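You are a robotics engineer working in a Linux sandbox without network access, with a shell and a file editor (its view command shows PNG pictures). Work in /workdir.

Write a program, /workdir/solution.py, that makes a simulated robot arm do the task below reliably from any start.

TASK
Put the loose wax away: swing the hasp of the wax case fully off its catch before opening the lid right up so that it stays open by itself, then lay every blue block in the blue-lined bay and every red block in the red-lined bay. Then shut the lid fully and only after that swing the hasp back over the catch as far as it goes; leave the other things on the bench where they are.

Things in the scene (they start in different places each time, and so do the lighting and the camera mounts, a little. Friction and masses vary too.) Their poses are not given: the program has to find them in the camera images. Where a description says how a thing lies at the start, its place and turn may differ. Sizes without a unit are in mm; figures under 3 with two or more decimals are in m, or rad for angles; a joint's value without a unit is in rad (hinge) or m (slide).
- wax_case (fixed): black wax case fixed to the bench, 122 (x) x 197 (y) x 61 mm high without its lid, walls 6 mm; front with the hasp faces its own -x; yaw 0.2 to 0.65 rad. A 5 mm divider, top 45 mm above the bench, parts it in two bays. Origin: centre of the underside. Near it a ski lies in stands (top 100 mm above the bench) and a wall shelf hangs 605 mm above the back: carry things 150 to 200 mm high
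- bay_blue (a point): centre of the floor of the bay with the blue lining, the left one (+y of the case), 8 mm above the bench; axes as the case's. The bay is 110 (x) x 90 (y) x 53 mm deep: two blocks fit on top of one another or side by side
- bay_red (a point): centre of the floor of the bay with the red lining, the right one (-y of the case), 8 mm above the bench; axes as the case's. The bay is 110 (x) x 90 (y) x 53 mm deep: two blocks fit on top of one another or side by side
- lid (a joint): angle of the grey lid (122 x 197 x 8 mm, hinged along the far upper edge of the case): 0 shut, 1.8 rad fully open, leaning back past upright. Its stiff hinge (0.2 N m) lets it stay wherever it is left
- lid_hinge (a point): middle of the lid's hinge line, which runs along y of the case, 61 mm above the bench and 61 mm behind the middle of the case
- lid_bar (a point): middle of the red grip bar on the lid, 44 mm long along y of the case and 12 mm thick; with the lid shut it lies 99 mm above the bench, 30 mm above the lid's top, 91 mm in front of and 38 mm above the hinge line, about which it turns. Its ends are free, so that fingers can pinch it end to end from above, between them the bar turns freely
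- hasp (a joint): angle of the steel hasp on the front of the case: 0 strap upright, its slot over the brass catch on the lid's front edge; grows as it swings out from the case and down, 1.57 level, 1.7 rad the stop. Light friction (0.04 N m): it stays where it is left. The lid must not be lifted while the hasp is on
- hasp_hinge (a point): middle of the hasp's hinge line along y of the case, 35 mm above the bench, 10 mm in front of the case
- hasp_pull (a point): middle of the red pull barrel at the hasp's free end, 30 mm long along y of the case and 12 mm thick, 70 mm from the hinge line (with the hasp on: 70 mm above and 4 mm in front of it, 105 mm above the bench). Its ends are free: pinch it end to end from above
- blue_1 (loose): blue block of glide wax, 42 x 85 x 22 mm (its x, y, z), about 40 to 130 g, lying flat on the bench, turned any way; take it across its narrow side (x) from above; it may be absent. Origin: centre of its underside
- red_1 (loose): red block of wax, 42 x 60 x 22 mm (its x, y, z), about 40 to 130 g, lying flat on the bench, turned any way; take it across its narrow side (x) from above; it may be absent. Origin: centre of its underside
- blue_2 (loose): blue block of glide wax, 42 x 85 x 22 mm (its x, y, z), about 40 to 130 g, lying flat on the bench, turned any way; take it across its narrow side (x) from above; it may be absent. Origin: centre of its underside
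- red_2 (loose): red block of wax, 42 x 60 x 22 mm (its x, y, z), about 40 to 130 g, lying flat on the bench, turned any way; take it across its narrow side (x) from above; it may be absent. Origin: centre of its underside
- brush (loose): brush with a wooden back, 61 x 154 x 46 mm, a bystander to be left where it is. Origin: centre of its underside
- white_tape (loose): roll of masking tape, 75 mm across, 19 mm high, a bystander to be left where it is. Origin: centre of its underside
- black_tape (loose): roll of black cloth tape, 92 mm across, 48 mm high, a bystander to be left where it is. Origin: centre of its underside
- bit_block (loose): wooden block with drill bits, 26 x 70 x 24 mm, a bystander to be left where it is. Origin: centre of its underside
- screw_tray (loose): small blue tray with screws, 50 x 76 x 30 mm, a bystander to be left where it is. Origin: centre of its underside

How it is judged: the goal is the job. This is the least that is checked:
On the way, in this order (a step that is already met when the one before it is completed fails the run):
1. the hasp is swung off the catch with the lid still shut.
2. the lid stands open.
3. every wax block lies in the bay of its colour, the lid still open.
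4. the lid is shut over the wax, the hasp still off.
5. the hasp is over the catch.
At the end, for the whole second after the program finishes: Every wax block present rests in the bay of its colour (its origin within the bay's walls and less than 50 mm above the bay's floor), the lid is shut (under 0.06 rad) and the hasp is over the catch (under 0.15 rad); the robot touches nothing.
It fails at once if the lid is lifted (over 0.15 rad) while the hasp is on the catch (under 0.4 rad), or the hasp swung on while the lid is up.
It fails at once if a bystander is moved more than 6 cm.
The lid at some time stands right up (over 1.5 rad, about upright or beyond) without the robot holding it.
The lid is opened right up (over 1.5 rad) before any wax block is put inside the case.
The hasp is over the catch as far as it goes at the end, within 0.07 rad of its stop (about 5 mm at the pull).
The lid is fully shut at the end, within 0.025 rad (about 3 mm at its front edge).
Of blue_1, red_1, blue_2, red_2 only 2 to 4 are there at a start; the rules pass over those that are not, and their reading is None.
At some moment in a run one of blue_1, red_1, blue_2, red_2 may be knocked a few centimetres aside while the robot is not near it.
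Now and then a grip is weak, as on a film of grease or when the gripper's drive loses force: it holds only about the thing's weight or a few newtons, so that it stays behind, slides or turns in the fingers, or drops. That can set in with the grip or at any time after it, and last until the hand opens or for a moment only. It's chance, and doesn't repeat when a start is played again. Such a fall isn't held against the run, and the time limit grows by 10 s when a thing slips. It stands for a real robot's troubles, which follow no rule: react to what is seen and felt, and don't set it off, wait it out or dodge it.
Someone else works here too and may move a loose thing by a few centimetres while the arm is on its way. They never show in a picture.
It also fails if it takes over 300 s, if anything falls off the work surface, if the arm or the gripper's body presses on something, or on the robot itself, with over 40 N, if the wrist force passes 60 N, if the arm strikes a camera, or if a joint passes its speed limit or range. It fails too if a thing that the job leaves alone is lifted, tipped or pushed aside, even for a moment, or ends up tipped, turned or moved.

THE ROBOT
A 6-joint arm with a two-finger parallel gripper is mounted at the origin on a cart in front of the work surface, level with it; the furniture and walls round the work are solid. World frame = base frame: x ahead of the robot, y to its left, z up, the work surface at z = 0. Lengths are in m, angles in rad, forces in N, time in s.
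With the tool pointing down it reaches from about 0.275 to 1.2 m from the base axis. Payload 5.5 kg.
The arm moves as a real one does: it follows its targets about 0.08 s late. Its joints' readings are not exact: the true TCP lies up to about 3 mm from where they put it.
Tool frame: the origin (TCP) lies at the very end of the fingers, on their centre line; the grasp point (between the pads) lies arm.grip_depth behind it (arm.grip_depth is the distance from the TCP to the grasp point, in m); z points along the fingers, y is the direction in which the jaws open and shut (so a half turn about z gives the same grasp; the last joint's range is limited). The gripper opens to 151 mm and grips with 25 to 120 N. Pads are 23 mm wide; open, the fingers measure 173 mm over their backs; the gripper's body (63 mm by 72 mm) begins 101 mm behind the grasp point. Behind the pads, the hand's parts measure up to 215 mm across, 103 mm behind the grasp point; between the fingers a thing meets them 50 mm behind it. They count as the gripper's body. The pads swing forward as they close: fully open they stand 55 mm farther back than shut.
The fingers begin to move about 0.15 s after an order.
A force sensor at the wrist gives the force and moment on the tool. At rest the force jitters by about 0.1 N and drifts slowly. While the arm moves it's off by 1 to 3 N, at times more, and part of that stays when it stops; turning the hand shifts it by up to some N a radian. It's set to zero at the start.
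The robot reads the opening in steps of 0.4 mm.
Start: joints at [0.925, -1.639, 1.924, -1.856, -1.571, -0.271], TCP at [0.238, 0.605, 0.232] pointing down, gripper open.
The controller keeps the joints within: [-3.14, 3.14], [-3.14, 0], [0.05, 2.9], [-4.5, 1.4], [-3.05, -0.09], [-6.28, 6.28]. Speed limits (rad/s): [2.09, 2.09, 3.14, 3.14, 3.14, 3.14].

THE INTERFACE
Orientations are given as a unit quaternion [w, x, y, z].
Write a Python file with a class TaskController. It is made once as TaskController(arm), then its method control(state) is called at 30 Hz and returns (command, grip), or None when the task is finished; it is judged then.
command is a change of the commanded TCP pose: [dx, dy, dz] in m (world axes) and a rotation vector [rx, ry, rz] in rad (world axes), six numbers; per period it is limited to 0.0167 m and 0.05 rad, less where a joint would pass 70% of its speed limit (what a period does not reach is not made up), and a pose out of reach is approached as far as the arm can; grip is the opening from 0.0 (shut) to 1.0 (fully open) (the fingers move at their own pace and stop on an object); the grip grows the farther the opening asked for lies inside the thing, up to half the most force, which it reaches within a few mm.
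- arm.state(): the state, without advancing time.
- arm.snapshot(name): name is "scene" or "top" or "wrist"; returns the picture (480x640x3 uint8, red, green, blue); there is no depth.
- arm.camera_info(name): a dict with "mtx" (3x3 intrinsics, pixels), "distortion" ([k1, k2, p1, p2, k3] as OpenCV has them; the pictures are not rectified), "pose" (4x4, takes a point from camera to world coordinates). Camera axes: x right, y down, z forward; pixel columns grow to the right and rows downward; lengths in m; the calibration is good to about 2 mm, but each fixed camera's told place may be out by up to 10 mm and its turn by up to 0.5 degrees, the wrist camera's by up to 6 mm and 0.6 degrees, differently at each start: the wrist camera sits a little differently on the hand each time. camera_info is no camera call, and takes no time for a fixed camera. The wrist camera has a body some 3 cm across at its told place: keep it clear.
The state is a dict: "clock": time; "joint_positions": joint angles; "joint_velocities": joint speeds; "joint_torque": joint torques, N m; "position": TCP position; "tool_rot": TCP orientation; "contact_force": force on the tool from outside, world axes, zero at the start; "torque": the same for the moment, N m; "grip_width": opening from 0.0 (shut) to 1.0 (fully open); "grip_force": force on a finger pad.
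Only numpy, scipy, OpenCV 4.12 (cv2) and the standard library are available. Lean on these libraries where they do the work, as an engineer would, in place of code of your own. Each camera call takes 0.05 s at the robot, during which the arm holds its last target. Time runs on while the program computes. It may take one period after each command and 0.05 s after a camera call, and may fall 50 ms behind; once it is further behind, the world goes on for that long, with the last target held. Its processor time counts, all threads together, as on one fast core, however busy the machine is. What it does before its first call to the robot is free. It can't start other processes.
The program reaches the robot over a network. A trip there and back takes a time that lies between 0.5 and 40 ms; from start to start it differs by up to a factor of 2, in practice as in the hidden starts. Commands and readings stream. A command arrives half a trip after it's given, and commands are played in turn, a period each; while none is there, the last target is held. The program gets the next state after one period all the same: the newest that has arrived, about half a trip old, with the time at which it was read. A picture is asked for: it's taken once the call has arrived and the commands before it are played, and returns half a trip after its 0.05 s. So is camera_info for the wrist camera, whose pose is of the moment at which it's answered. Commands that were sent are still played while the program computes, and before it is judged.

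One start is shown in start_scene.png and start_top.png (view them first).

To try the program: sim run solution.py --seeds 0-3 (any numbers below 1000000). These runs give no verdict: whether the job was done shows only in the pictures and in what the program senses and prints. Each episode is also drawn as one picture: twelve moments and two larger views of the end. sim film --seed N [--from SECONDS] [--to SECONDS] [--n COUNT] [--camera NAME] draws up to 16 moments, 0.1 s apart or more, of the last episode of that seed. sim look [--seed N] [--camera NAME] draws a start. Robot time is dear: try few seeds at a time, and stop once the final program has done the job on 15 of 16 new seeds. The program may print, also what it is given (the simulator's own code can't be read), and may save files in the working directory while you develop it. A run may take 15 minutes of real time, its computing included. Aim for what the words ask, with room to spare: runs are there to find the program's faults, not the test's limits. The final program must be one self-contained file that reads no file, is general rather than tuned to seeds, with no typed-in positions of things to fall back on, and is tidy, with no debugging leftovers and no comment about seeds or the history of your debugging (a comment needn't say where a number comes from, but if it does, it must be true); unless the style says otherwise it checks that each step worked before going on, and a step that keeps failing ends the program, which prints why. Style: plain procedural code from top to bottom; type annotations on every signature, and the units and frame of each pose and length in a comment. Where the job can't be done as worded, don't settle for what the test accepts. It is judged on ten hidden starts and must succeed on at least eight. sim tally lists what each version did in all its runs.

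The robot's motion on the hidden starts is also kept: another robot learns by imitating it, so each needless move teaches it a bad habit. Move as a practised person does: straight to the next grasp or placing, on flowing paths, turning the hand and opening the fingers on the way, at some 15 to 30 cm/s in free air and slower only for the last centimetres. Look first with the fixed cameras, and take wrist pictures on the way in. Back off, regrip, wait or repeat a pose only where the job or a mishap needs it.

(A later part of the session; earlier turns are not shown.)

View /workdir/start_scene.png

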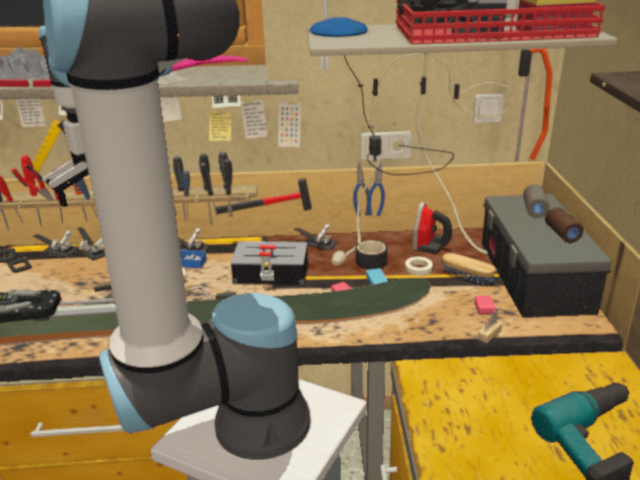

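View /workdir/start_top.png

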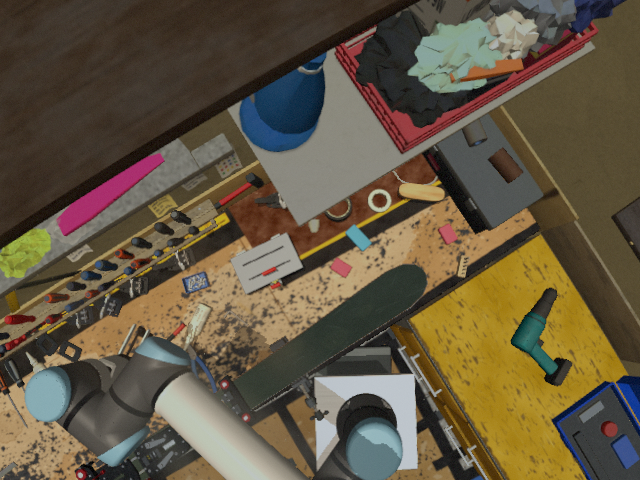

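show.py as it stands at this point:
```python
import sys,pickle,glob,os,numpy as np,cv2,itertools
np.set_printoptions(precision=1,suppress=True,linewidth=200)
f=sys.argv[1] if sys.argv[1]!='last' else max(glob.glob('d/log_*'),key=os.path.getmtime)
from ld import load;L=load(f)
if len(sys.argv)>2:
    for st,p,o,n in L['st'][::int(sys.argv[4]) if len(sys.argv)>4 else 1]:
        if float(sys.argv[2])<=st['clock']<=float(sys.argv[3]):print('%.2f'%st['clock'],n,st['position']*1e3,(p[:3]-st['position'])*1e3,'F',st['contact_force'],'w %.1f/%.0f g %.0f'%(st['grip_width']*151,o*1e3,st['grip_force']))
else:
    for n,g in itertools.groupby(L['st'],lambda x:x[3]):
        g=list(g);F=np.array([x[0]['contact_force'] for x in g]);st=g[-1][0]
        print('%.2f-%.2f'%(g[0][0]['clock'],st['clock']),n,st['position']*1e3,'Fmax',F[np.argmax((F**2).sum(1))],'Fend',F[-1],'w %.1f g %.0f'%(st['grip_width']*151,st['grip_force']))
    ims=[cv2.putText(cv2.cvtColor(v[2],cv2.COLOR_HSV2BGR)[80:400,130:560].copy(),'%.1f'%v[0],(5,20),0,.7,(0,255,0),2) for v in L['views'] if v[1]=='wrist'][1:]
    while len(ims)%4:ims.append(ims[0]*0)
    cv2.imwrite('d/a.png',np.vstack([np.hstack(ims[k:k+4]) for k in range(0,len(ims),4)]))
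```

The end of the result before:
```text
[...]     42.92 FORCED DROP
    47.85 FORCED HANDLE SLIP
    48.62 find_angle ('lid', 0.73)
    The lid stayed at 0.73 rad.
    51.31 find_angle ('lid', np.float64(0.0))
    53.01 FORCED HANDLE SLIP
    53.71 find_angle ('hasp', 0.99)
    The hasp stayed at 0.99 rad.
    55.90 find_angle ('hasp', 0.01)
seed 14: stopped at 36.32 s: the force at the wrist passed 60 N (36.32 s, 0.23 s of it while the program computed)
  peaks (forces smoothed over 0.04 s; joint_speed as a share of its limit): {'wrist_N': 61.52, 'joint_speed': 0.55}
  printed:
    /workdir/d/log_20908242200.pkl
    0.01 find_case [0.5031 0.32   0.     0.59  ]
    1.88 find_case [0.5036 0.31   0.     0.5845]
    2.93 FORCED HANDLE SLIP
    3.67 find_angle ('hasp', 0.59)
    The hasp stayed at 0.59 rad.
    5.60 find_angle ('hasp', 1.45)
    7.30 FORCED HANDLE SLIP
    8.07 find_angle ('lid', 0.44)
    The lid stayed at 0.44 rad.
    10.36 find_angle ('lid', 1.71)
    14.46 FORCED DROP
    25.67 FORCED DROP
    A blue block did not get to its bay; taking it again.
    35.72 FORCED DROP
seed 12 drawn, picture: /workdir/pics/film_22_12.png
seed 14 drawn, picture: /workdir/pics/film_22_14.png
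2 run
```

```bash
cd /workdir; python3 show.py d/log_20908232089.pkl | awk '{print}' | tail -42 | cut -c1-140; cp d/a.png d/b.png; python3 show.py d/log_20908242200.pkl | tail -32| cut -c1-160;  python3 show.py d/log_20908242200.pkl 35.7 37|cut -c1-150
```

View /workdir/d/a.png

View /workdir/pics/film_22_14.png

```text
23.69-25.15 stow/deliver/carry/glide/step [504.4 359.6  97.4] Fmax [-0.2  0.2  8.3] Fend [ 0.2  3.2 -2.9] w 39.4 g 61
25.18-25.81 stow/deliver/lower/glide/step [504.1 360.7  23.3] Fmax [ 0.1  2.8 -4.1] Fend [-0.4  1.2 -0.7] w 39.4 g 61
25.84-26.01 stow/deliver/release/step [504.4 360.8  17.9] Fmax [-1.4  0.7  4. ] Fend [0.1 0.9 1.3] w 40.1 g 50
26.04-29.12 stow/approach/travel/glide/step [ 561.4 -163.1   81.1] Fmax [1.2 4.4 3.1] Fend [ 1.4 -0.6 -1.7] w 60.1 g 0
29.16-29.98 stow/descend/glide/step [ 531.2 -187.6   13.5] Fmax [4.1 0.7 2.1] Fend [ 2.1 -0.6 -0.2] w 60.1 g 0
30.02-30.38 stow/grip/step [ 528.3 -190.3    8.3] Fmax [-1.5  3.9 22.3] Fend [1.5 0.1 6.9] w 39.4 g 62
30.42-32.65 stow/deliver/carry/glide/step [530.3 130.1 132. ] Fmax [ 1.6 -0.2  6.8] Fend [-0.3  2.6  0.5] w 36.1 g 0
32.68-32.85 stow/deliver/release/step [530.4 137.6 132. ] Fmax [-0.1  2.8 -0.2] Fend [ 0.7  1.2 -0.1] w 36.4 g 0
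32.88-33.70 stow/approach/travel/glide/step [530.8 137.4  84.1] Fmax [1.9 1.9 0.8] Fend [ 1.6  1.4 -0.2] w 60.1 g 0
33.73-35.26 stow/descend/glide/step [504.9  93.1   6.9] Fmax [2.  2.2 0.5] Fend [ 0.3 -0.2 -0.2] w 60.1 g 0
35.29-35.62 stow/grip/step [505.6  93.    1.7] Fmax [-3.8  1.6 26.5] Fend [-0.6  1.2  5.2] w 39.7 g 62
35.66-37.05 stow/deliver/carry/glide/step [526.2 274.5 101. ] Fmax [-0.2  1.1  7.6] Fend [-0.4  3.5 -0.5] w 39.4 g 61
37.08-37.62 stow/deliver/lower/glide/step [526.1 276.5  38.1] Fmax [ 0.6  2.9 -1.8] Fend [-0.5  1.  -0.9] w 39.4 g 61
37.65-37.82 stow/deliver/release/step [526.1 276.5  32.4] Fmax [-0.4  1.  -1.8] Fend [-0.2  1.  -0.2] w 40.1 g 47
37.85-40.70 stow/approach/travel/glide/step [ 603.9 -224.1   82.3] Fmax [-1.2  0.5  5.1] Fend [ 2.1 -0.4 -2.2] w 66.0 g 0
40.73-41.53 stow/descend/glide/step [ 583.3 -263.5   16.4] Fmax [2.2 1.6 2.5] Fend [ 1.4 -0.7 -0.1] w 66.0 g 0
41.57-41.93 stow/grip/step [ 581.8 -267.    12.6] Fmax [ 1.1  1.7 17.2] Fend [1.3 0.4 8.5] w 44.5 g 52
41.97-45.06 stow/deliver/carry/glide/step [509.5 360.6  97.9] Fmax [1.5 0.4 8.3] Fend [ 0.8  2.  -2.8] w 44.5 g 52
45.09-45.52 stow/deliver/lower/glide/step [509.1 362.1  57.4] Fmax [-0.6  0.4 -4.8] Fend [ 0.8  1.1 -1.2] w 44.5 g 52
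45.56-45.73 stow/deliver/release/step [509.  362.1  51.7] Fmax [ 0.1  1.2 -3. ] Fend [-0.   0.9 -0.9] w 45.2 g 43
45.76-47.15 move_flap/travel/glide/step [611.4 345.7 142.6] Fmax [0.6 0.5 4.5] Fend [ 1.4  0.8 -2.3] w 60.1 g 0
47.18-47.52 move_flap/grip/step [611.4 346.  135.5] Fmax [ 0.7  1.2 -3.1] Fend [-0.2  2.5  2.1] w 42.3 g 43
47.55-48.35 move_flap/swing/glide/step [524.9 321.2 132.5] Fmax [-8.4 -3.4 27. ] Fend [-8.4 -3.4 27. ] w 41.9 g 35
48.38-48.38 move_flap/swing/glide/ease_off/step [521.  320.1 130.4] Fmax [-11.7  -4.8  32.7] Fend [-11.7  -4.8  32.7] w 41.9 g 35
48.42-48.58 move_flap/release/step [521.2 320.1 131.1] Fmax [-16.2  -7.2  35.7] Fend [-4.6 -0.5  8.1] w 42.6 g 23
48.62-49.14 move_flap/travel/glide/step [529.7 322.7 142.8] Fmax [-0.4  1.8 11.5] Fend [ 0.7  1.4 -1.3] w 60.1 g 0
49.17-49.51 move_flap/grip/step [529.5 322.6 135. ] Fmax [-7.7 -2.  12.5] Fend [-5.2 -1.1  8.2] w 42.3 g 42
49.54-51.04 move_flap/swing/glide/step [481.4 308.7  82.7] Fmax [-9.8 -2.9 30.5] Fend [-0.8  0.7 24.9] w 42.3 g 45
51.08-51.08 move_flap/swing/glide/ease_off/step [481.4 308.7  82.7] Fmax [-0.   1.  25.7] Fend [-0.   1.  25.7] w 42.3 g 45
51.11-51.27 move_flap/release/step [481.7 308.8  83.2] Fmax [ 0.2  1.1 27. ] Fend [-0.9  0.8  1.1] w 43.0 g 30
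51.31-52.31 move_flap/travel/glide/step [375.3 279.1  28.1] Fmax [-3.2  1.   2.2] Fend [ 1.2  1.  -0.9] w 45.9 g 0
52.34-52.67 move_flap/grip/step [375.8 278.8  19.5] Fmax [ 0.4 -4.4  1.3] Fend [ 0.4 -3.7  0.8] w 28.1 g 37
52.71-53.44 move_flap/swing/glide/step [400.5 285.8  74.2] Fmax [-21.7  -7.3  15. ] Fend [-21.7  -7.3  15. ] w 27.7 g 22
53.48-53.48 move_flap/swing/glide/ease_off/step [402.  286.2  75.8] Fmax [-31.   -9.9  22.9] Fend [-31.   -9.9  22.9] w 27.7 g 24
53.51-53.67 move_flap/release/step [401.5 286.   75.6] Fmax [-39.  -11.8  30. ] Fend [-6.  -2.3  4.4] w 28.4 g 17
53.71-54.30 move_flap/travel/glide/step [384.6 281.7  63.5] Fmax [-0.3  0.5 10.7] Fend [ 0.3  1.1 -2.3] w 45.9 g 0
54.33-54.67 move_flap/grip/step [384.7 281.4  55.1] Fmax [-5.1 -6.2  4.6] Fend [-3.9 -5.1  4.2] w 28.1 g 40
54.70-55.63 move_flap/swing/glide/step [437.7 296.3  88. ] Fmax [-14.3  -4.    6.4] Fend [-14.3  -4.    6.4] w 28.1 g 41
55.67-55.67 move_flap/swing/glide/ease_off/step [437.8 296.3  88. ] Fmax [-17.3  -4.9   9.2] Fend [-17.3  -4.9   9.2] w 28.1 g 41
55.70-55.87 move_flap/release/step [437.3 296.2  87.9] Fmax [-20.2  -5.9  11.9] Fend [-4.7 -1.2 -2. ] w 28.8 g 29
55.90-56.36 travel/glide/step [438.1 296.4 132.8] Fmax [-0.8  1.  -2.3] Fend [-0.7  1.1  1.3] w 45.9 g 0
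56.39-56.39  [438.2 296.5 137.1] Fmax [-0.9  0.3  2.1] Fend [-0.9  0.3  2.1] w 45.9 g 0
8.07-8.76 move_flap/travel/glide/step [496.5 305.5 128.7] Fmax [ 0.1 -1.   4.7] Fend [-0.3 -0.5 -1.3] w 60.1 g 0
8.79-9.12 move_flap/grip/step [496.7 305.3 119. ] Fmax [-8.1 -4.5 11.4] Fend [-5.4 -4.1  7.5] w 42.3 g 42
9.16-10.12 move_flap/swing/glide/step [587.5 365.5 133.1] Fmax [  0.1  -3.7 -10.3] Fend [-5.3 -4.5 -2. ] w 42.3 g 42
10.16-10.32 move_flap/release/step [593.1 369.1 129.7] Fmax [-4.1 -3.6 -8.6] Fend [-4.1 -3.6 -8.6] w 42.6 g 30
10.36-12.40 stow/approach/travel/glide/step [533.   89.2  93.3] Fmax [2.5 2.4 2.5] Fend [-0.6 -0.9 -2.5] w 60.1 g 0
12.43-13.30 stow/descend/glide/step [531.1  86.5   6.9] Fmax [ 1.4 -0.3 -2.7] Fend [ 0.2 -0.3  0. ] w 60.1 g 0
13.33-13.67 stow/grip/step [531.7  86.4   1.7] Fmax [-5.5  1.  27.1] Fend [-0.8  0.4  6.6] w 39.7 g 61
13.70-15.12 stow/deliver/carry/glide/step [492.  283.4 132. ] Fmax [-0.4  0.4  8.3] Fend [ 1.2  0.8 -0.1] w 36.1 g 0
15.16-15.32 stow/deliver/release/step [490.2 292.7 132. ] Fmax [-0.8  2.9  0.2] Fend [ 0.2  0.3 -0. ] w 36.4 g 0
15.36-17.03 stow/approach/travel/glide/step [637.1  -7.   92.6] Fmax [ 0.5 -3.2  4.4] Fend [-0.8 -1.4 -1.3] w 60.1 g 0
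17.07-17.93 stow/descend/glide/step [634.4  -8.2   6.9] Fmax [-0.8 -0.4 -3.3] Fend [-0.2  0.3  0.2] w 60.1 g 0
17.97-18.30 stow/grip/step [635.   -8.4   1.7] Fmax [-4.3  0.4 20.4] Fend [-0.5  0.1  4.5] w 39.7 g 62
18.33-20.17 stow/deliver/carry/glide/step [533.4 275.8  98.9] Fmax [-0.1  0.1  6.6] Fend [-0.3  1.8 -1.3] w 39.7 g 61
20.20-20.89 stow/deliver/lower/glide/step [532.8 277.3  16.1] Fmax [-1.  -0.1 -4. ] Fend [ 0.3  0.2 -0.7] w 39.7 g 61
20.93-21.09 stow/deliver/release/step [532.7 277.2  10.4] Fmax [ 0.3  0.3 -3.1] Fend [-0.   0.4 -0.6] w 40.1 g 47
21.12-23.24 stow/approach/travel/glide/step [582.2 -87.1  89.8] Fmax [1.9 5.  0.6] Fend [-0.1  0.2 -2.7] w 60.1 g 0
23.27-24.11 stow/descend/glide/step [ 592.8 -108.4   10.7] Fmax [ 0.6 -0.8 -2.7] Fend [ 0.2  0.7 -0.5] w 60.1 g 0
24.14-24.48 stow/grip/step [ 594.4 -110.5    5.6] Fmax [-0.8  1.  13.8] Fend [0.5 0.1 2.8] w 39.4 g 61
24.51-26.33 stow/deliver/carry/glide/step [518.8 197.4 132. ] Fmax [0.5 0.3 4.3] Fend [0.3 1.5 0.1] w 36.1 g 0
26.37-26.53 stow/deliver/release/step [516.6 206.5 132. ] Fmax [-0.2  2.8  0.2] Fend [-0.1  0.4 -0.2] w 36.4 g 0
26.57-27.72 stow/approach/travel/glide/step [628.6 207.   93.9] Fmax [4.7 1.8 3.7] Fend [ 0.   0.6 -1.7] w 60.1 g 0
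27.75-28.57 stow/descend/glide/step [625.2 216.8  11.8] Fmax [-0.7  1.3 -3.4] Fend [-0.1 -0.6 -0. ] w 60.1 g 0
28.61-28.94 stow/grip/step [625.8 217.7   6.5] Fmax [-8.2  0.2 30.9] Fend [-2.4  0.5 10.5] w 40.1 g 60
28.98-30.41 stow/deliver/carry/glide/step [502.6 360.7  96. ] Fmax [-1.9  0.4 11.4] Fend [-2.1  0.8 -1.3] w 39.7 g 61
30.44-30.97 stow/deliver/lower/glide/step [502.2 361.3  42.5] Fmax [-1.1 -0.2 -4.1] Fend [-0.5  0.6 -0. ] w 39.7 g 61
31.00-31.17 stow/deliver/release/step [502.  361.2  36.8] Fmax [-0.7  0.  -2.1] Fend [-0.1  0.  -0.2] w 40.5 g 50
31.20-32.86 stow/approach/travel/glide/step [496.   80.2  89.8] Fmax [0.5 3.6 0.8] Fend [-0.3 -0.4 -3.1] w 60.1 g 0
32.89-33.75 stow/descend/glide/step [499.4  81.8   6.9] Fmax [-0.8 -0.2 -3.2] Fend [-0.   0.  -0.4] w 60.1 g 0
33.78-34.12 stow/grip/step [500.1  81.7   1.7] Fmax [-5.3  0.8 28.6] Fend [-1.1  0.2  6.4] w 39.7 g 61
34.15-35.85 stow/deliver/carry/glide/step [479.7 344.8  98.6] Fmax [-0.6  0.2  8.3] Fend [-1.3  2.3 -2.9] w 39.4 g 61
35.88-36.25 stow/deliver/lower/glide/step [479.6 346.3  53.8] Fmax [-1.1  0.4 -3.4] Fend [-0.7 -0.5 -0.7] w 36.1 g 0
36.28-36.28 stow/deliver/lower/glide/ease_off/step [479.5 346.4  49.5] Fmax [-26.6  16.1  81.7] Fend [-26.6  16.1  81.7] w 36.1 g 49
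35.72 stow/deliver/carry/glide/step [481.7 327.5 124.3] [ -1.9  16.4 -21.5] F [0.3 2.6 3.4] w 39.4/36 g 61
35.75 stow/deliver/carry/glide/step [481.3 334.5 118.9] [ -1.6  10.9 -22.3] F [-1.4  2.9  3.1] w 39.4/36 g 61
35.78 stow/deliver/carry/glide/step [480.8 339.6 112.3] [ -1.2   6.4 -21. ] F [0.9 3.1 0.3] w 39.4/36 g 61
35.82 stow/deliver/carry/glide/step [480.1 342.9 105.2] [ -0.5   3.3 -18.2] F [ 0.2  3.  -1.5] w 39.4/36 g 61
35.85 stow/deliver/carry/glide/step [479.7 344.8  98.6] [ -0.1   1.6 -13.6] F [-1.3  2.3 -2.9] w 39.4/36 g 61
35.88 stow/deliver/lower/glide/step [479.3 345.7  92.9] [  0.3   0.6 -11.2] F [-1.1  0.4 -3.4] w 40.1/36 g 47
35.98 stow/deliver/lower/glide/step [478.8 346.2  84.6] [ 0.8  0.2 -7.3] F [-0.9 -0.1 -1.5] w 48.1/36 g 0
36.02 stow/deliver/lower/glide/step [479.2 346.3  83.8] [  0.4   0.  -11.4] F [-0.2  0.5  2.1] w 48.1/36 g 0
36.05 stow/deliver/lower/glide/step [479.7 346.5  81.8] [ -0.1  -0.1 -14.4] F [0.7 0.4 2.3] w 48.1/36 g 0
36.08 stow/deliver/lower/glide/step [480.  346.5  78.2] [ -0.4  -0.2 -15.9] F [-0.2  0.3  1.5] w 48.1/36 g 0
36.12 stow/deliver/lower/glide/step [480.  346.5  73.8] [ -0.4  -0.2 -16.4] F [0.5 0.4 0.8] w 47.4/36 g 0
36.15 stow/deliver/lower/glide/step [479.9 346.5  68.9] [ -0.3  -0.1 -16.5] F [-0.6  0.1 -0.1] w 43.0/36 g 0
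36.18 stow/deliver/lower/glide/step [479.8 346.4  63.8] [ -0.2  -0.1 -16. ] F [-0.3  0.5  0.1] w 37.5/36 g 0
36.22 stow/deliver/lower/glide/step [479.7 346.4  58.8] [ -0.1  -0.1 -13.5] F [-0.1 -0.2 -0.5] w 36.1/36 g 0
36.25 stow/deliver/lower/glide/step [479.6 346.3  53.8] [-0.1 -0.  -9.1] F [-0.7 -0.5 -0.7] w 36.1/36 g 0
36.28 stow/deliver/lower/glide/ease_off/step [479.5 346.4  49.5] [0. 0. 0.] F [-26.6  16.1  81.7] w 36.1/36 g 49
```

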